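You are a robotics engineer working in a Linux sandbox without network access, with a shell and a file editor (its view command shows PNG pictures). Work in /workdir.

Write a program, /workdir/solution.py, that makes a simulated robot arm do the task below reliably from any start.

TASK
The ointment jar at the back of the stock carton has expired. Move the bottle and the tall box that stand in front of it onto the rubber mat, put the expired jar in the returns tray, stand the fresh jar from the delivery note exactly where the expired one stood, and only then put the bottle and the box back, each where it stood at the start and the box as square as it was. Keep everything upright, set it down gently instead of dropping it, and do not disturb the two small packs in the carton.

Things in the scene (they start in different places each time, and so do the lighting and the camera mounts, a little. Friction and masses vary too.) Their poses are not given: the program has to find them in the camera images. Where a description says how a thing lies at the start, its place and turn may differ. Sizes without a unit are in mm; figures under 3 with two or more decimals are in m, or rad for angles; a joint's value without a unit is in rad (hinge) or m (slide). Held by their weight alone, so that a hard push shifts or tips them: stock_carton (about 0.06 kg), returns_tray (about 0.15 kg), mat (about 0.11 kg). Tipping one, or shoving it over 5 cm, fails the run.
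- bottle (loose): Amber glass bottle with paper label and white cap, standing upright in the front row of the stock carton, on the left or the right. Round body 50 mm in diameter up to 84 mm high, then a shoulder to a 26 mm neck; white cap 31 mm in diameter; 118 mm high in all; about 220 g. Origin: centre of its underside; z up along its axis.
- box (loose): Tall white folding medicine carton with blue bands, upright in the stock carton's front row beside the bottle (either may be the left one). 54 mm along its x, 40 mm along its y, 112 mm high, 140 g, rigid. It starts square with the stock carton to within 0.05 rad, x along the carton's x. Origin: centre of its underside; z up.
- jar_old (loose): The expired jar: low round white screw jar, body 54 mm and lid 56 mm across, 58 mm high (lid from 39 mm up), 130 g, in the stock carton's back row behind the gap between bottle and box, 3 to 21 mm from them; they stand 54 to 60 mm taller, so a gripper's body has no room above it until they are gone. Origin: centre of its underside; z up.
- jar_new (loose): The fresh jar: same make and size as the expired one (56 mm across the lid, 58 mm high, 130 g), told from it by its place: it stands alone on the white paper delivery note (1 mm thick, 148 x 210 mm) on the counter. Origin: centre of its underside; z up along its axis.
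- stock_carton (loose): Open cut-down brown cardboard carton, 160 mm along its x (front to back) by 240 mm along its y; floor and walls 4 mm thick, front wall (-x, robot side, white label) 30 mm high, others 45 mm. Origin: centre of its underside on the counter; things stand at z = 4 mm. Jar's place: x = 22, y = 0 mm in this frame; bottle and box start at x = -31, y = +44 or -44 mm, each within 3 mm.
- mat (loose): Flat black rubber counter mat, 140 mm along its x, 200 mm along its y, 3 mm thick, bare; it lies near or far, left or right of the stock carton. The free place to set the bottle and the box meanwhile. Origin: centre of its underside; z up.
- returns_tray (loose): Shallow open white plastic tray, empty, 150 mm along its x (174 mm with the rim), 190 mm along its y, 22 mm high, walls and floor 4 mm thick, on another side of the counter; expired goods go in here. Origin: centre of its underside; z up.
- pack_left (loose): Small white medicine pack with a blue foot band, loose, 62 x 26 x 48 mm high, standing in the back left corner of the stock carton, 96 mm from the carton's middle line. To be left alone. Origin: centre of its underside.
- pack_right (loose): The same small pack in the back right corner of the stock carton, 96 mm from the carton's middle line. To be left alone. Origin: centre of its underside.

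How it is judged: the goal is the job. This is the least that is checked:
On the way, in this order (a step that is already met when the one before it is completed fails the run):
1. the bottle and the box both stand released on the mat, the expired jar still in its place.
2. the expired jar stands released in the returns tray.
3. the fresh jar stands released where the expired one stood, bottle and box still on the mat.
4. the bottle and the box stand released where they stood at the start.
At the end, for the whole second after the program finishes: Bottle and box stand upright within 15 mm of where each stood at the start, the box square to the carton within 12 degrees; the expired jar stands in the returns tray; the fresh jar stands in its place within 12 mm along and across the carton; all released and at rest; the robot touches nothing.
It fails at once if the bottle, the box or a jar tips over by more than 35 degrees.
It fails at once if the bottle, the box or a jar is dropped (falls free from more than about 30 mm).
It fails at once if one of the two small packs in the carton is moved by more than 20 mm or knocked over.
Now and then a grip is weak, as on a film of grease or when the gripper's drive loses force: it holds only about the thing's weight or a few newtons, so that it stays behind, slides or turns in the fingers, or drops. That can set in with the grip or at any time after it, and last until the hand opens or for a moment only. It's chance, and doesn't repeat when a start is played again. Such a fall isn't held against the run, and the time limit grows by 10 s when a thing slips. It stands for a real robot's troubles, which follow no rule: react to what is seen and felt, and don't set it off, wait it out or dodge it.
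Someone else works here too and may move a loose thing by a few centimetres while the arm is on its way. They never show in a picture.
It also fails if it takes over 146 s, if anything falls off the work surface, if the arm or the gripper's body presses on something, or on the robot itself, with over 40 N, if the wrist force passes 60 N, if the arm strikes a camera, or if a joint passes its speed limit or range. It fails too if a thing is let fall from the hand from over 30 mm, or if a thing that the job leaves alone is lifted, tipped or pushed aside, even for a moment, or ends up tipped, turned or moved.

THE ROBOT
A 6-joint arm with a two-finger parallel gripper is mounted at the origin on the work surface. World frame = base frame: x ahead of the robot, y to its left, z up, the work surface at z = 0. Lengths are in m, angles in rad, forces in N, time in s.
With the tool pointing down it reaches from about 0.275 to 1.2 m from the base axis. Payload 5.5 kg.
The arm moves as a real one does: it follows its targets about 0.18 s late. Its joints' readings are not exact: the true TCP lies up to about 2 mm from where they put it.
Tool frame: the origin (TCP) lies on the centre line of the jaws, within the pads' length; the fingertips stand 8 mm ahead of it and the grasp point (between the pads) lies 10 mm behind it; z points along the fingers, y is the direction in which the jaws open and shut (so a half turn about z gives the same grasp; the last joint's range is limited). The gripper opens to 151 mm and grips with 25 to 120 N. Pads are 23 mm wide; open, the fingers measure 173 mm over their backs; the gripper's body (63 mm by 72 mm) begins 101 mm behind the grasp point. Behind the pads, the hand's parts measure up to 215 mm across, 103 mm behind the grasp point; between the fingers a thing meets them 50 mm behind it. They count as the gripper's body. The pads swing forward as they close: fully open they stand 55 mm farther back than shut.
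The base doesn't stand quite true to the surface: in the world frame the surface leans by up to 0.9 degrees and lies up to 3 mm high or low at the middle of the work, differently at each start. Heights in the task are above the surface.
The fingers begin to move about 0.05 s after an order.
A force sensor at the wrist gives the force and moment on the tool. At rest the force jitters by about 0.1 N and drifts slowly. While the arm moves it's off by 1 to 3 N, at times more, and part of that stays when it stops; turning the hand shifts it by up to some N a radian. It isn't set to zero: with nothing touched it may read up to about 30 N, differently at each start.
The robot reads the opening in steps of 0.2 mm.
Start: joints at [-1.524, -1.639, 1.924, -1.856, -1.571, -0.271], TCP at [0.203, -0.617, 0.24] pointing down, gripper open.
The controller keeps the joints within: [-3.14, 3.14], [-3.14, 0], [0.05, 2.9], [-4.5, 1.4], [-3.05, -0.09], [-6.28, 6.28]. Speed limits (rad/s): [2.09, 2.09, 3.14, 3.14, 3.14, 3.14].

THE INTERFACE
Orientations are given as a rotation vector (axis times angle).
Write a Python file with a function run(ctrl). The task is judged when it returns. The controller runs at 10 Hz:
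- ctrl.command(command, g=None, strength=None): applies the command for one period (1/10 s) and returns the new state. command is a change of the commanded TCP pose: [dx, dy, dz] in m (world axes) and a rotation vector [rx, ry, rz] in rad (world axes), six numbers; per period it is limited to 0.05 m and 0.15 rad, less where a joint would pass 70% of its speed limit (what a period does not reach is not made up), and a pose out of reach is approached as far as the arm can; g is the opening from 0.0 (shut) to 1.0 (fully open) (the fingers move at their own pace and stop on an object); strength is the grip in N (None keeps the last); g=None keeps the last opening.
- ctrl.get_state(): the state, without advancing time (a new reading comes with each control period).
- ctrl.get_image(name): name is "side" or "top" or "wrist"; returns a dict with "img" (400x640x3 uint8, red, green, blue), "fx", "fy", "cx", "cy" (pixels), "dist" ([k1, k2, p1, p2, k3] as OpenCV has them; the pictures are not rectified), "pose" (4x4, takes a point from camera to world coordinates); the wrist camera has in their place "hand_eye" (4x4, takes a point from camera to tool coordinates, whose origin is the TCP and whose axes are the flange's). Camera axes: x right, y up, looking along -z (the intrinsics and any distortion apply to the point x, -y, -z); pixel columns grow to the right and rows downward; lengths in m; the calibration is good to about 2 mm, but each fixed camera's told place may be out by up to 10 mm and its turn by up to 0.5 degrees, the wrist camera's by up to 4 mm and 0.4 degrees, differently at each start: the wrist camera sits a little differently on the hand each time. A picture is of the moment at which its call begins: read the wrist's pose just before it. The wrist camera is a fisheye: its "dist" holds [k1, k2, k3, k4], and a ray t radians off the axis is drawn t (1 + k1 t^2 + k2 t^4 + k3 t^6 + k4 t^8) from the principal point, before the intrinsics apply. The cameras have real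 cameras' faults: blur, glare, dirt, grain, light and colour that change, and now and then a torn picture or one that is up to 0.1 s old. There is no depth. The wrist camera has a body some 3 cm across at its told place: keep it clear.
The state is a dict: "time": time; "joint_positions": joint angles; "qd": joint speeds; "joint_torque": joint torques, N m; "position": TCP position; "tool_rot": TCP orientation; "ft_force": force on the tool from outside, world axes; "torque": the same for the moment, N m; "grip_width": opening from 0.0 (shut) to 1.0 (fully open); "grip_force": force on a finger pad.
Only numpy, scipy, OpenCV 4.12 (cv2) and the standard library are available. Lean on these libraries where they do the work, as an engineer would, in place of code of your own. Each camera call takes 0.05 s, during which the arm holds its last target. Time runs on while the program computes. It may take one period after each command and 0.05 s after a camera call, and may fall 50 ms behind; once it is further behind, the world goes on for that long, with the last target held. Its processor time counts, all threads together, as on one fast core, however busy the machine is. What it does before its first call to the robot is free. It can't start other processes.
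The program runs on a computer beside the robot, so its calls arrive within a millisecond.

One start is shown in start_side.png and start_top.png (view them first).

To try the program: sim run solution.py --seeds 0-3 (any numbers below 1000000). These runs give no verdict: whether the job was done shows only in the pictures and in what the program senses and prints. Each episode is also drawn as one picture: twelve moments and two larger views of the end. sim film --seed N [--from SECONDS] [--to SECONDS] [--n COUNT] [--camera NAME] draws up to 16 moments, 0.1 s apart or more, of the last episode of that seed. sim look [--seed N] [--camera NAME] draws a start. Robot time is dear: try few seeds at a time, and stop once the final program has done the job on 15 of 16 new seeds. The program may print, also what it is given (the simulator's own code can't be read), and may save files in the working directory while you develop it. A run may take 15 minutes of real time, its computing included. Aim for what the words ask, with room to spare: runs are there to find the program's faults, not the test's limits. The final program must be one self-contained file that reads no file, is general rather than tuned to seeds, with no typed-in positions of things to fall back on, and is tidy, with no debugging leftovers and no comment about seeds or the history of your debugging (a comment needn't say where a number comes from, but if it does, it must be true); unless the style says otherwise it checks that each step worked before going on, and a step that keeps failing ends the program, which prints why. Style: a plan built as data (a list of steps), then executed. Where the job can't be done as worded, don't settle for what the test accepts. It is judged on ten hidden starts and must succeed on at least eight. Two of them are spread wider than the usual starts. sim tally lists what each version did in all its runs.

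View /workdir/start_side.png

View /workdir/start_top.png

```bash
cd /workdir; ls -la; sim --help; nproc; python3 -c "import sys,scipy,cv2,numpy;print(sys.version,scipy.__version__,cv2.__version__,numpy.__version__)"
```

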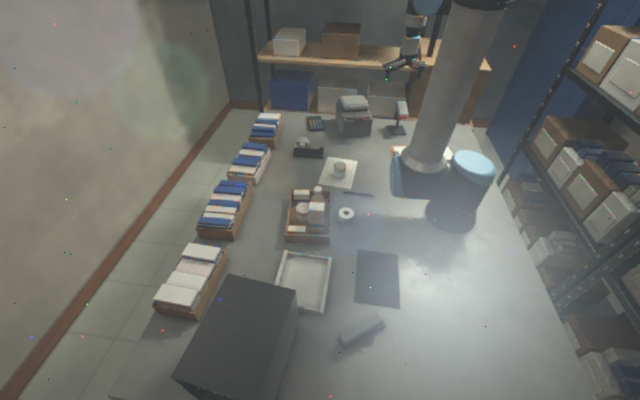

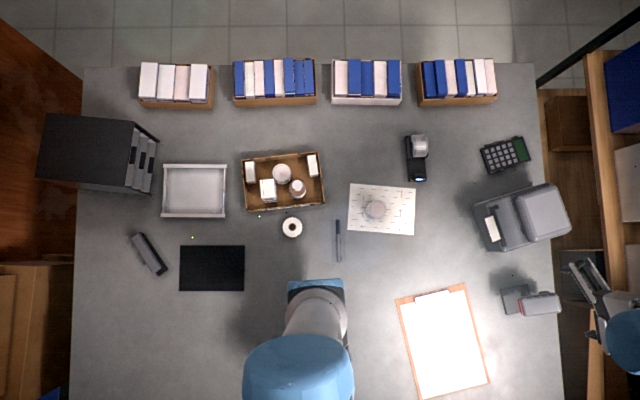

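```text
total 600
drwxr-xr-x  3 agent agent   4096 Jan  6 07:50 .
drwxr-xr-x 23 root  root    4096 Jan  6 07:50 ..
drwxr-xr-x  2 agent agent   4096 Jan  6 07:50 pics
-rw-r--r--  1 agent agent 277376 Jan  1  1970 start_side.png
-rw-r--r--  1 agent agent 323010 Jan  1  1970 start_top.png
usage: sim [-h] {run,look,film,tally} ...

positional arguments:
  {run,look,film,tally}

options:
  -h, --help            show this help message and exit
4
3.13.15 (main, Aug  5 2026, 12:25:43) [GCC 15.3.0] 1.16.1 4.12.0 2.3.5
```

```bash
cd /workdir; sim run --help; sim look --help; sim film --help; sim tally; ls pics; for s in 1 2 3 4 5 6; do sim look --seed $s --camera top; done; sim look --seed 1 --camera wrist; ls pics
```

```text
usage: sim run [-h] [--seeds SEEDS] [--film] program

positional arguments:
  program

options:
  -h, --help     show this help message and exit
  --seeds SEEDS
  --film
usage: sim look [-h] [--seed SEED] [--camera CAMERA]

options:
  -h, --help       show this help message and exit
  --seed SEED
  --camera CAMERA
usage: sim film [-h] [--seed SEED] [--from START] [--to STOP] [--n N]
                [--camera CAMERA]

options:
  -h, --help       show this help message and exit
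  --seed SEED
  --from START
  --to STOP
  --n N
  --camera CAMERA
no runs yet
picture: /workdir/pics/look_1.png
picture: /workdir/pics/look_2.png
picture: /workdir/pics/look_3.png
picture: /workdir/pics/look_4.png
picture: /workdir/pics/look_5.png
picture: /workdir/pics/look_6.png
picture: /workdir/pics/look_7.png
look_1.png
look_2.png
look_3.png
look_4.png
look_5.png
look_6.png
look_7.png
```

```bash
cd /workdir; for s in 7 8 9 10 11 12; do sim look --seed $s --camera top; done; python3 -c "
import cv2,numpy as np
a=[cv2.imread(f'pics/look_{i}.png') for i in [1,2,3,4,5,6,8,9,10,11,12,13]]
print(a[0].shape)
cv2.imwrite('m1.png',np.vstack([np.hstack(a[i:i+2]) for i in (0,2,4)]))
cv2.imwrite('m2.png',np.vstack([np.hstack(a[i:i+2]) for i in (6,8,10)]))
"
```

View /workdir/m1.png

View /workdir/m2.png

View /workdir/pics/look_7.png

```text
picture: /workdir/pics/look_8.png
picture: /workdir/pics/look_9.png
picture: /workdir/pics/look_10.png
picture: /workdir/pics/look_11.png
picture: /workdir/pics/look_12.png
picture: /workdir/pics/look_13.png
(400, 640, 3)
```

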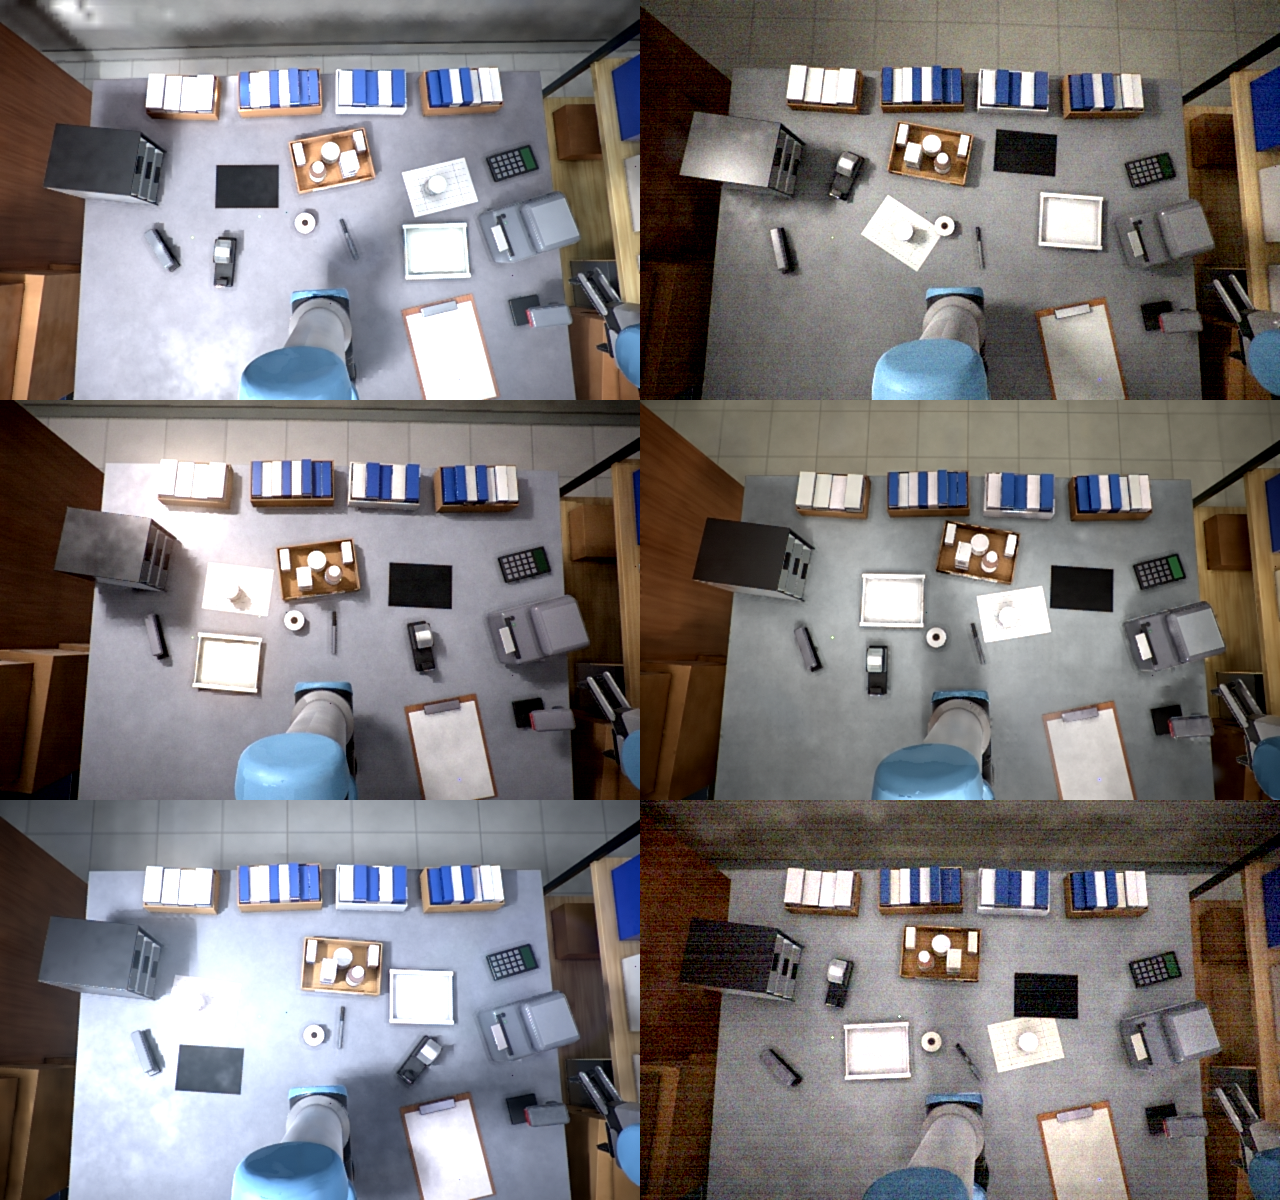

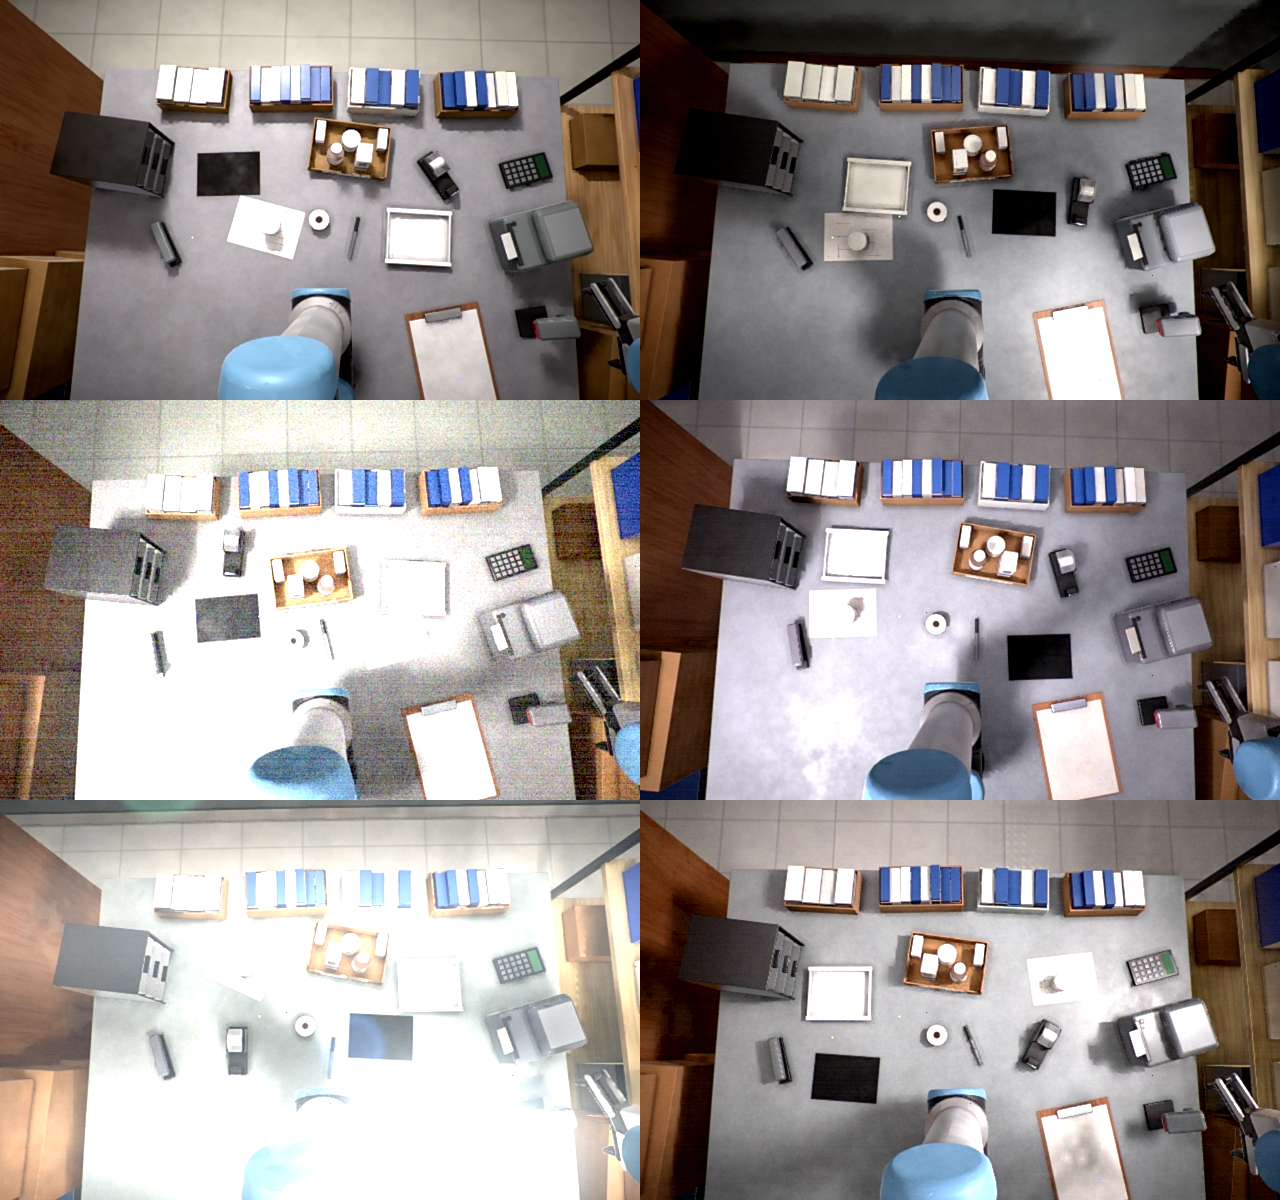

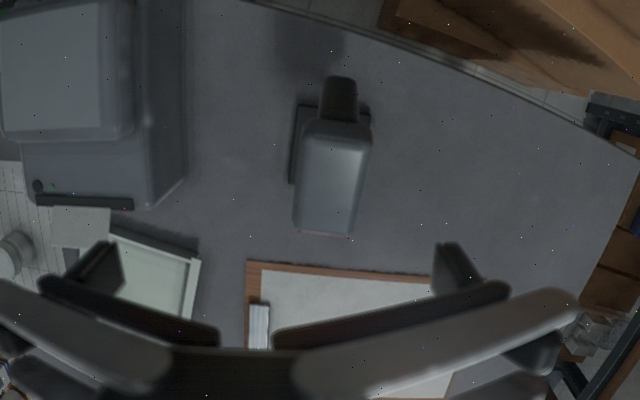

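```bash
cd /workdir; mkdir -p dev data; cat > dev/p0.py <<'E'
import numpy as np
np.set_printoptions(precision=4,suppress=True)
def run(ctrl):
    print(ctrl.get_state())
    for n in ("top","side","wrist"):
        d=ctrl.get_image(n); d.pop("img"); print(n,d)
E
sim run dev/p0.py --seeds 1
```

```text
seed 1: ran (1.45 s)
  peaks (forces smoothed over 0.04 s; joint_speed as a share of its limit): {'wrist_N': 0.04, 'joint_speed': 0.0}
  printed:
    {'time': 0.0, 'joint_positions': array([-1.524 , -1.6387,  1.9242, -1.8563, -1.5708, -0.271 ]), 'qd': array([-0.0001,  0.0005, -0.0019,  0.    ,  0.0032,  0.0017]), 'joint_torque': array([  0.5273, -40.2965, -47.1872,  -4.5263,   0.0411,   0.0036]), 'position': array([ 0.2031, -0.6175,  0.24  ]), 'tool_rot': array([ 2.5449, -1.842 ,  0.    ]), 'ft_force': array([  2.2266, -13.898 ,  -6.3427]), 'torque': array([ 0.0413, -0.0053,  0.0362]), 'grip_force': 0.0, 'grip_width': 0.9998938992042441}
    top {'fx': 393.66, 'fy': 392.64, 'cx': 311.07, 'cy': 201.75, 'dist': array([-0.0514,  0.0538, -0.0002,  0.0007, -0.0175]), 'pose': array([[-0.0199,  0.9916, -0.1279,  0.3528],
           [-0.9998, -0.0204, -0.0026,  0.0377],
           [-0.0052,  0.1278,  0.9918,  1.2243],
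           [ 0.    ,  0.    ,  0.    ,  1.    ]])}
    side {'fx': 291.7277777777778, 'fy': 291.7277777777778, 'cx': 318.5, 'cy': 200.09444444444443, 'dist': array([0., 0., 0., 0., 0.]), 'pose': array([[-0.9979,  0.0446, -0.0467,  0.455 ],
           [-0.0646, -0.7019,  0.7093,  0.8512],
           [-0.0012,  0.7109,  0.7033,  0.8462],
           [ 0.    ,  0.    ,  0.    ,  1.    ]])}
    wrist {'fx': 419.3, 'fy': 419.0, 'cx': 319.5, 'cy': 199.5, 'dist': array([-0.012,  0.   ,  0.   ,  0.   ]), 'hand_eye': array([[ 0.001 ,  0.943 ,  0.3327,  0.0926],
           [ 1.    , -0.001 , -0.0002,  0.0206],
           [ 0.0001,  0.3327, -0.943 , -0.2157],
           [ 0.    ,  0.    ,  0.    ,  1.    ]])}
1 run
```

```bash
cd /workdir; cat > dev/p1.py <<'E'
import numpy as np, pickle, time, os
from scipy.spatial.transform import Rotation as Rot
np.set_printoptions(precision=4,suppress=True)
def down(yaw): return Rot.from_euler('z',yaw)*Rot.from_euler('x',np.pi)
def run(ctrl):
    s=ctrl.get_state(); cur=[s['position'].copy(),Rot.from_rotvec(s['tool_rot'])]
    log=[];shots=[]
    def cmd(d,g=None):
        s=ctrl.command(d,g); log.append((s,cur[0].copy())); return s
    def move(p,yaw,g=None,v=0.4,settle=5):
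        p=np.array(p);dp=p-cur[0];dr=(down(yaw)*cur[1].inv()).as_rotvec()
        n=int(np.ceil(max(np.linalg.norm(dp)/v,np.linalg.norm(dr)/1.3)*1.5*10))+1
        t=np.linspace(0,1,n+1);u=np.diff(3*t*t-2*t**3)
        for k in u:
            cur[0]=cur[0]+dp*k; cmd(np.r_[dp*k,dr*k],g)
        cur[1]=down(yaw)
        for i in range(settle): s=cmd(np.zeros(6),g)
        if settle: print(s['time'],s['position']-p,s['ft_force'],s['joint_positions'])
    def shot(n,tag):
        s=ctrl.get_state(); d=ctrl.get_image(n); d['state']=s; d['name']=n; d['tag']=tag; shots.append(d)
    for i in range(2): shot('top','start'); shot('side','start')
    move([0.45,-0.45,0.45],-0.6,settle=0)
    move([0.68,0,0.55],0); shot('wrist','A');shot('wrist','A')
    move([0.62,0.22,0.33],0); shot('wrist','B')
    move([0.62,-0.22,0.33],0); shot('wrist','C')
    move([0.65,0,0.2],0,g=0.55); shot('wrist','D'); shot('top','D')
    k=len(os.listdir('/workdir/data'))
    pickle.dump((shots,log),open(f'/workdir/data/s_{int(shots[0]["pose"][0,3]*1e6)}.pkl','wb'))
    print('file',int(shots[0]["pose"][0,3]*1e6))
E
sim run dev/p1.py --seeds 5,6,9,11 || sim run dev/p1.py --seeds 5-6
```

```text
seed 5: ran (11.6 s)
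  peaks (forces smoothed over 0.04 s; joint_speed as a share of its limit): {'wrist_N': 1.58, 'joint_speed': 0.29}
  printed:
    4.3 [-0. -0. -0.] [  2.4973 -18.8181  -3.2324] [-0.2588 -1.5939  1.3319 -1.3087 -1.5708 -0.2587]
    6.2 [ 0.     -0.0001  0.0001] [  2.6127 -18.7012  -3.4461] [ 0.0732 -1.6562  1.7789 -1.6935 -1.5708  0.0732]
    8.55 [ 0.      0.0001 -0.    ] [  2.8947 -18.4632  -3.4013] [-0.6085 -1.6562  1.7791 -1.6937 -1.5708 -0.6085]
    10.2 [-0.0001 -0.0001  0.    ] [  2.8841 -18.761   -3.724 ] [-0.2711 -1.6165  1.9772 -1.9314 -1.5709 -0.2712]
    file 349977
seed 6: ran (11.6 s)
  peaks (forces smoothed over 0.04 s; joint_speed as a share of its limit): {'wrist_N': 1.58, 'joint_speed': 0.29}
  printed:
    4.3 [ 0.     -0.     -0.0001] [-10.0095  18.9882   2.2754] [-0.2589 -1.5938  1.3319 -1.3087 -1.5708 -0.2589]
    6.2 [ 0.     -0.0001  0.0001] [-10.0239  19.1905   2.3232] [ 0.0731 -1.6561  1.7789 -1.6935 -1.5708  0.0731]
    8.55 [ 0.      0.0001 -0.    ] [-10.1485  19.1142   2.1915] [-0.6085 -1.6561  1.7791 -1.6937 -1.5707 -0.6086]
    10.2 [ 0.     -0.0001  0.    ] [-10.1033  19.1437   2.5538] [-0.2712 -1.6164  1.9771 -1.9315 -1.5708 -0.2713]
    file 388085
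seed 9: ran (11.6 s)
  peaks (forces smoothed over 0.04 s; joint_speed as a share of its limit): {'wrist_N': 1.57, 'joint_speed': 0.29}
  printed:
    4.3 [-0.     -0.0001  0.    ] [ -8.3557  -3.6026 -11.1618] [-0.259  -1.594   1.332  -1.3088 -1.5708 -0.2589]
    6.2 [ 0.     -0.0001  0.0001] [ -8.3727  -3.6659 -11.2625] [ 0.0731 -1.6563  1.779  -1.6936 -1.5708  0.0731]
    8.55 [-0.  0. -0.] [ -8.3857  -4.0204 -11.1831] [-0.6086 -1.6562  1.7791 -1.6937 -1.5707 -0.6086]
    10.2 [-0.     -0.0002  0.0001] [ -8.3695  -3.9373 -11.0465] [-0.2713 -1.6165  1.9773 -1.9316 -1.5708 -0.2713]
    file 364987
seed 11: ran (11.6 s)
  peaks (forces smoothed over 0.04 s; joint_speed as a share of its limit): {'wrist_N': 1.58, 'joint_speed': 0.29}
  printed:
    4.3 [-0.0001 -0.0001 -0.0001] [-10.7172   7.6413  -8.613 ] [-0.2588 -1.5939  1.332  -1.3087 -1.5708 -0.2588]
    6.2 [-0.     -0.0001  0.    ] [-10.6766   7.5467  -8.2941] [ 0.0732 -1.6561  1.7789 -1.6935 -1.5708  0.0732]
    8.55 [-0.      0.0001 -0.0001] [-10.5021   7.6172  -8.5892] [-0.6085 -1.6562  1.7791 -1.6937 -1.5709 -0.6085]
    10.2 [-0.     -0.0001  0.    ] [-10.6973   7.6027  -8.2992] [-0.2711 -1.6164  1.9772 -1.9315 -1.5708 -0.2711]
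    file 337285
seed 5 drawn, picture: /workdir/pics/film_5_5.png
seed 6 drawn, picture: /workdir/pics/film_5_6.png
seed 9 drawn, picture: /workdir/pics/film_5_9.png
seed 11 drawn, picture: /workdir/pics/film_5_11.png
4 run
```

```bash
cd /workdir; cat > dev/show.py <<'E'
import pickle,sys,cv2,numpy as np
for f in sys.argv[1:]:
    sh,log=pickle.load(open(f'data/s_{f}.pkl','rb'))
    a=[sh[i]['img'][:,:,::-1] for i in (0,1,4,6,7,8)]
    cv2.imwrite(f'v_{f}.png',np.vstack([np.hstack(a[i:i+2]) for i in (0,2,4)]))
    print(sh[4]['hand_eye'],sh[4]['fx'],sh[4]['dist'])
E
python3 dev/show.py 349977 388085 364987 337285
```

View /workdir/v_349977.png

View /workdir/v_388085.png

View /workdir/v_364987.png

View /workdir/v_337285.png

```text
[[ 1.02809594e-03  9.43025292e-01  3.32719463e-01  9.25886484e-02]
 [ 9.99999464e-01 -1.00966116e-03 -2.28298563e-04  2.05912066e-02]
 [ 1.20642602e-04  3.32719520e-01 -9.43025825e-01 -2.15693247e-01]
 [ 0.00000000e+00  0.00000000e+00  0.00000000e+00  1.00000000e+00]] 419.3 [-0.012  0.     0.     0.   ]
[[ 1.02809594e-03  9.43025292e-01  3.32719463e-01  9.25843177e-02]
 [ 9.99999464e-01 -1.00966116e-03 -2.28298563e-04  2.06002833e-02]
 [ 1.20642602e-04  3.32719520e-01 -9.43025825e-01 -2.15700752e-01]
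 [ 0.00000000e+00  0.00000000e+00  0.00000000e+00  1.00000000e+00]] 419.3 [-0.012  0.     0.     0.   ]
[[ 1.02809594e-03  9.43025292e-01  3.32719463e-01  9.25881721e-02]
 [ 9.99999464e-01 -1.00966116e-03 -2.28298563e-04  2.05992016e-02]
 [ 1.20642602e-04  3.32719520e-01 -9.43025825e-01 -2.15683902e-01]
 [ 0.00000000e+00  0.00000000e+00  0.00000000e+00  1.00000000e+00]] 419.3 [-0.012  0.     0.     0.   ]
[[ 1.02809594e-03  9.43025292e-01  3.32719463e-01  9.25858101e-02]
 [ 9.99999464e-01 -1.00966116e-03 -2.28298563e-04  2.06007916e-02]
 [ 1.20642602e-04  3.32719520e-01 -9.43025825e-01 -2.15692956e-01]
 [ 0.00000000e+00  0.00000000e+00  0.00000000e+00  1.00000000e+00]] 419.3 [-0.012  0.     0.     0.   ]
```

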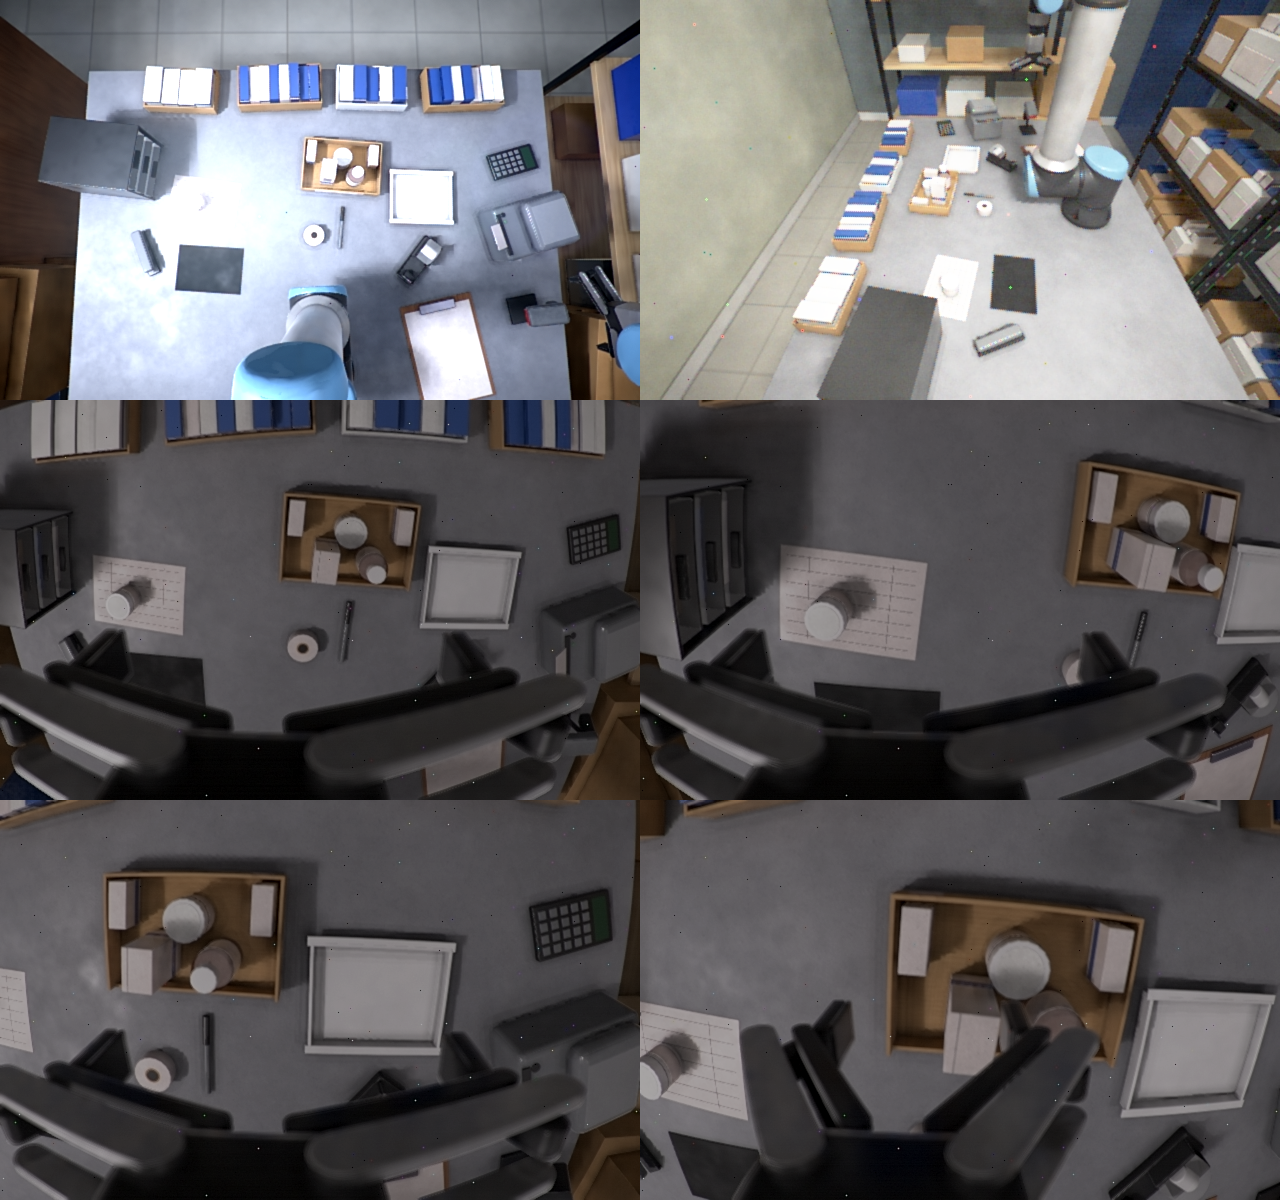

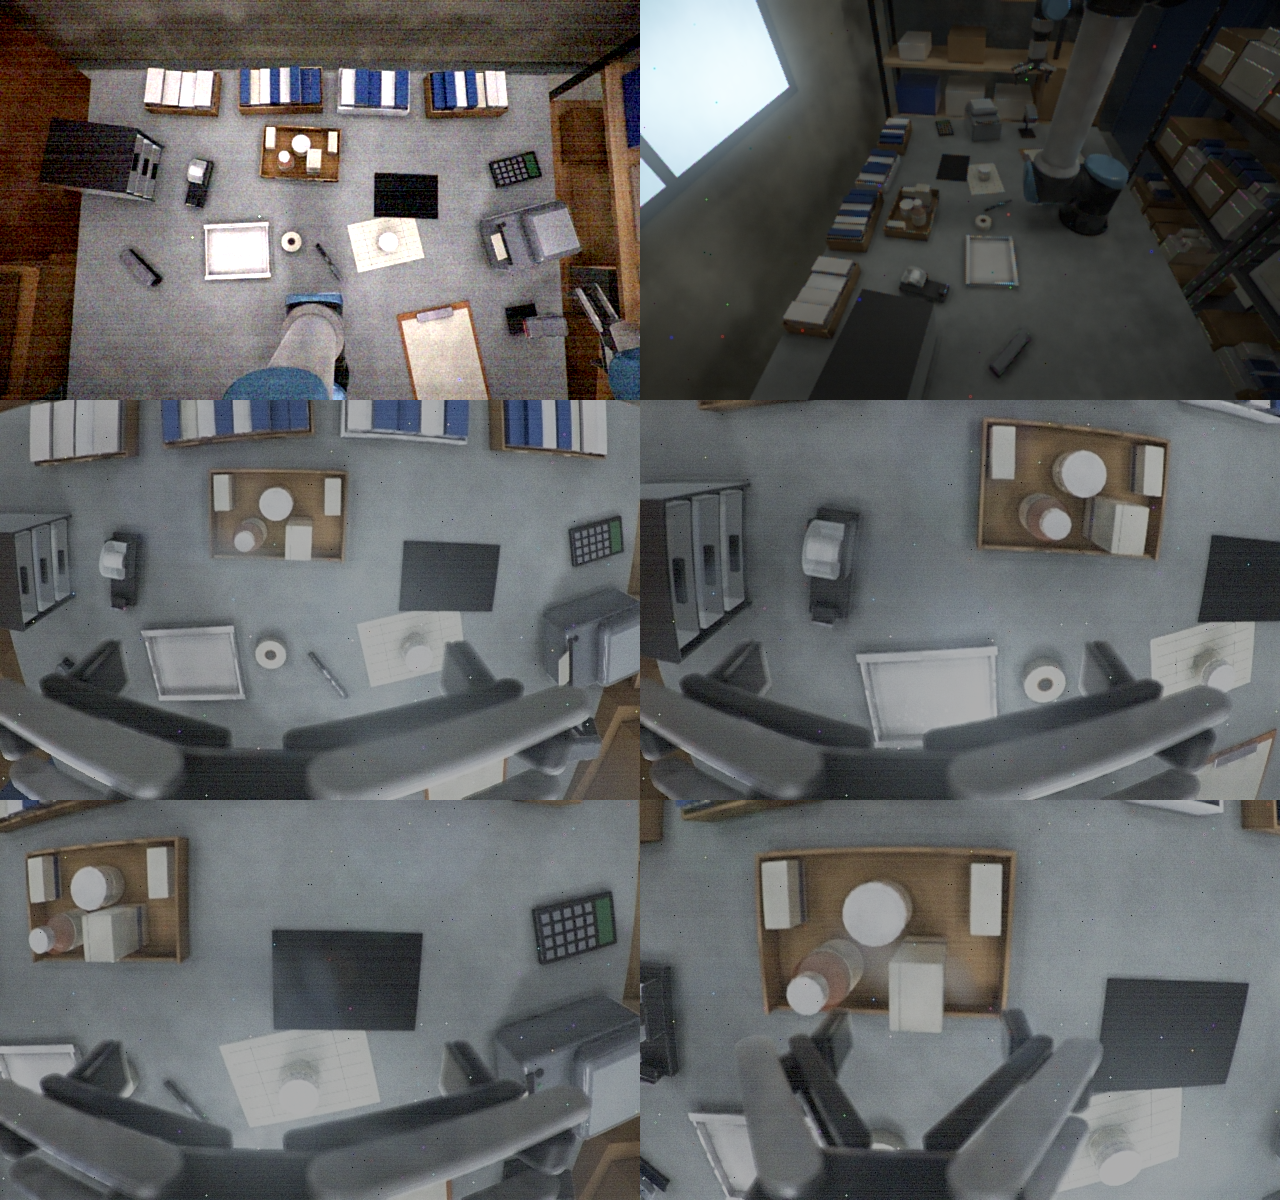

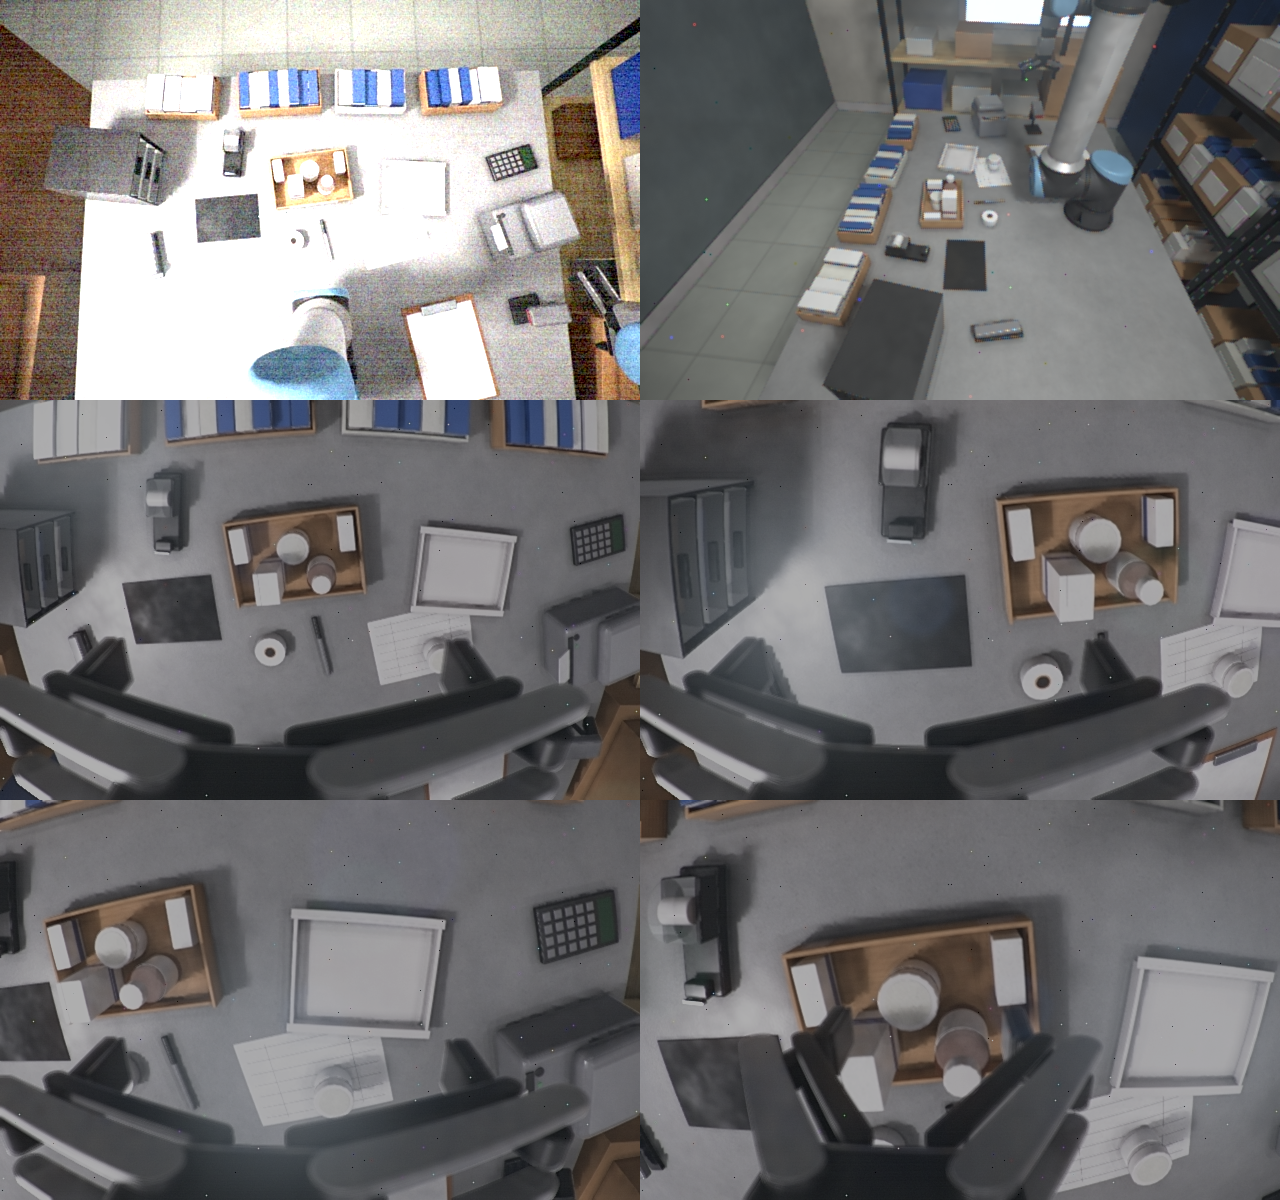

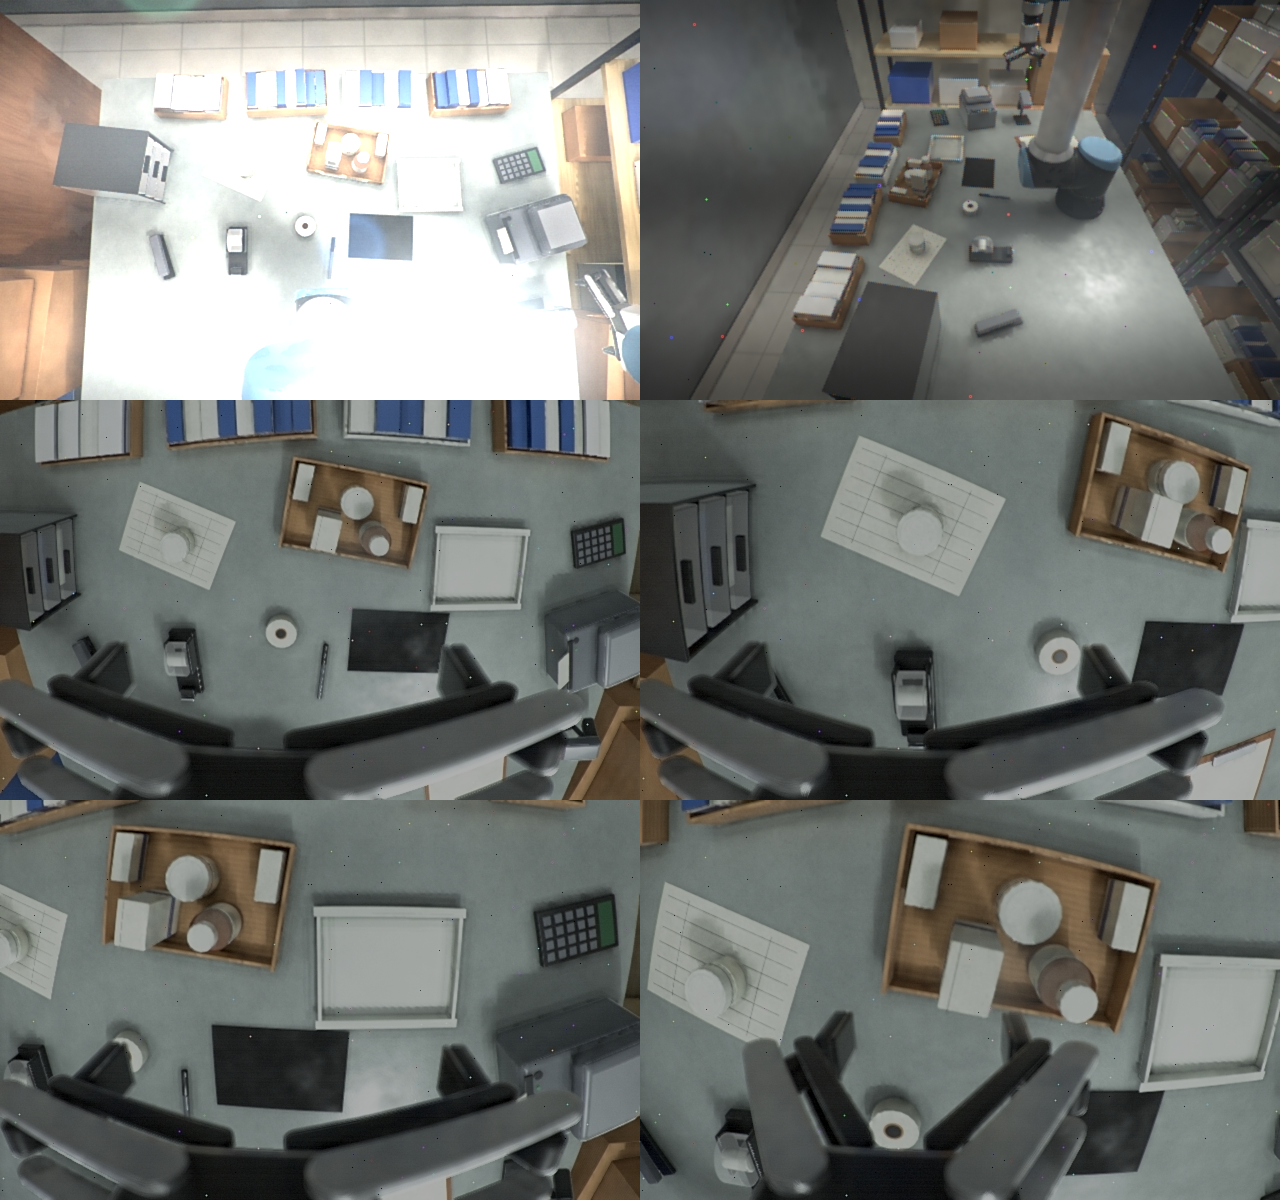

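```bash
cd /workdir; python3 -c "
import pickle,cv2,numpy as np
def crop(f,i,x,y,w=160,h=130):
    im=pickle.load(open(f'data/s_{f}.pkl','rb'))[0][i]['img'][y:y+h,x:x+w,::-1]
    im=cv2.normalize(cv2.medianBlur(np.ascontiguousarray(im),3),None,0,255,cv2.NORM_MINMAX)
    return cv2.resize(im,(640,520),interpolation=cv2.INTER_CUBIC)
a=[crop(349977,6,450,80),crop(337285,8,290,70,200,162),crop(388085,7,215,215),crop(349977,7,295,120,180,146)]
cv2.imwrite('z.png',np.vstack([np.hstack(a[:2]),np.hstack(a[2:])]))
"
```

View /workdir/z.png

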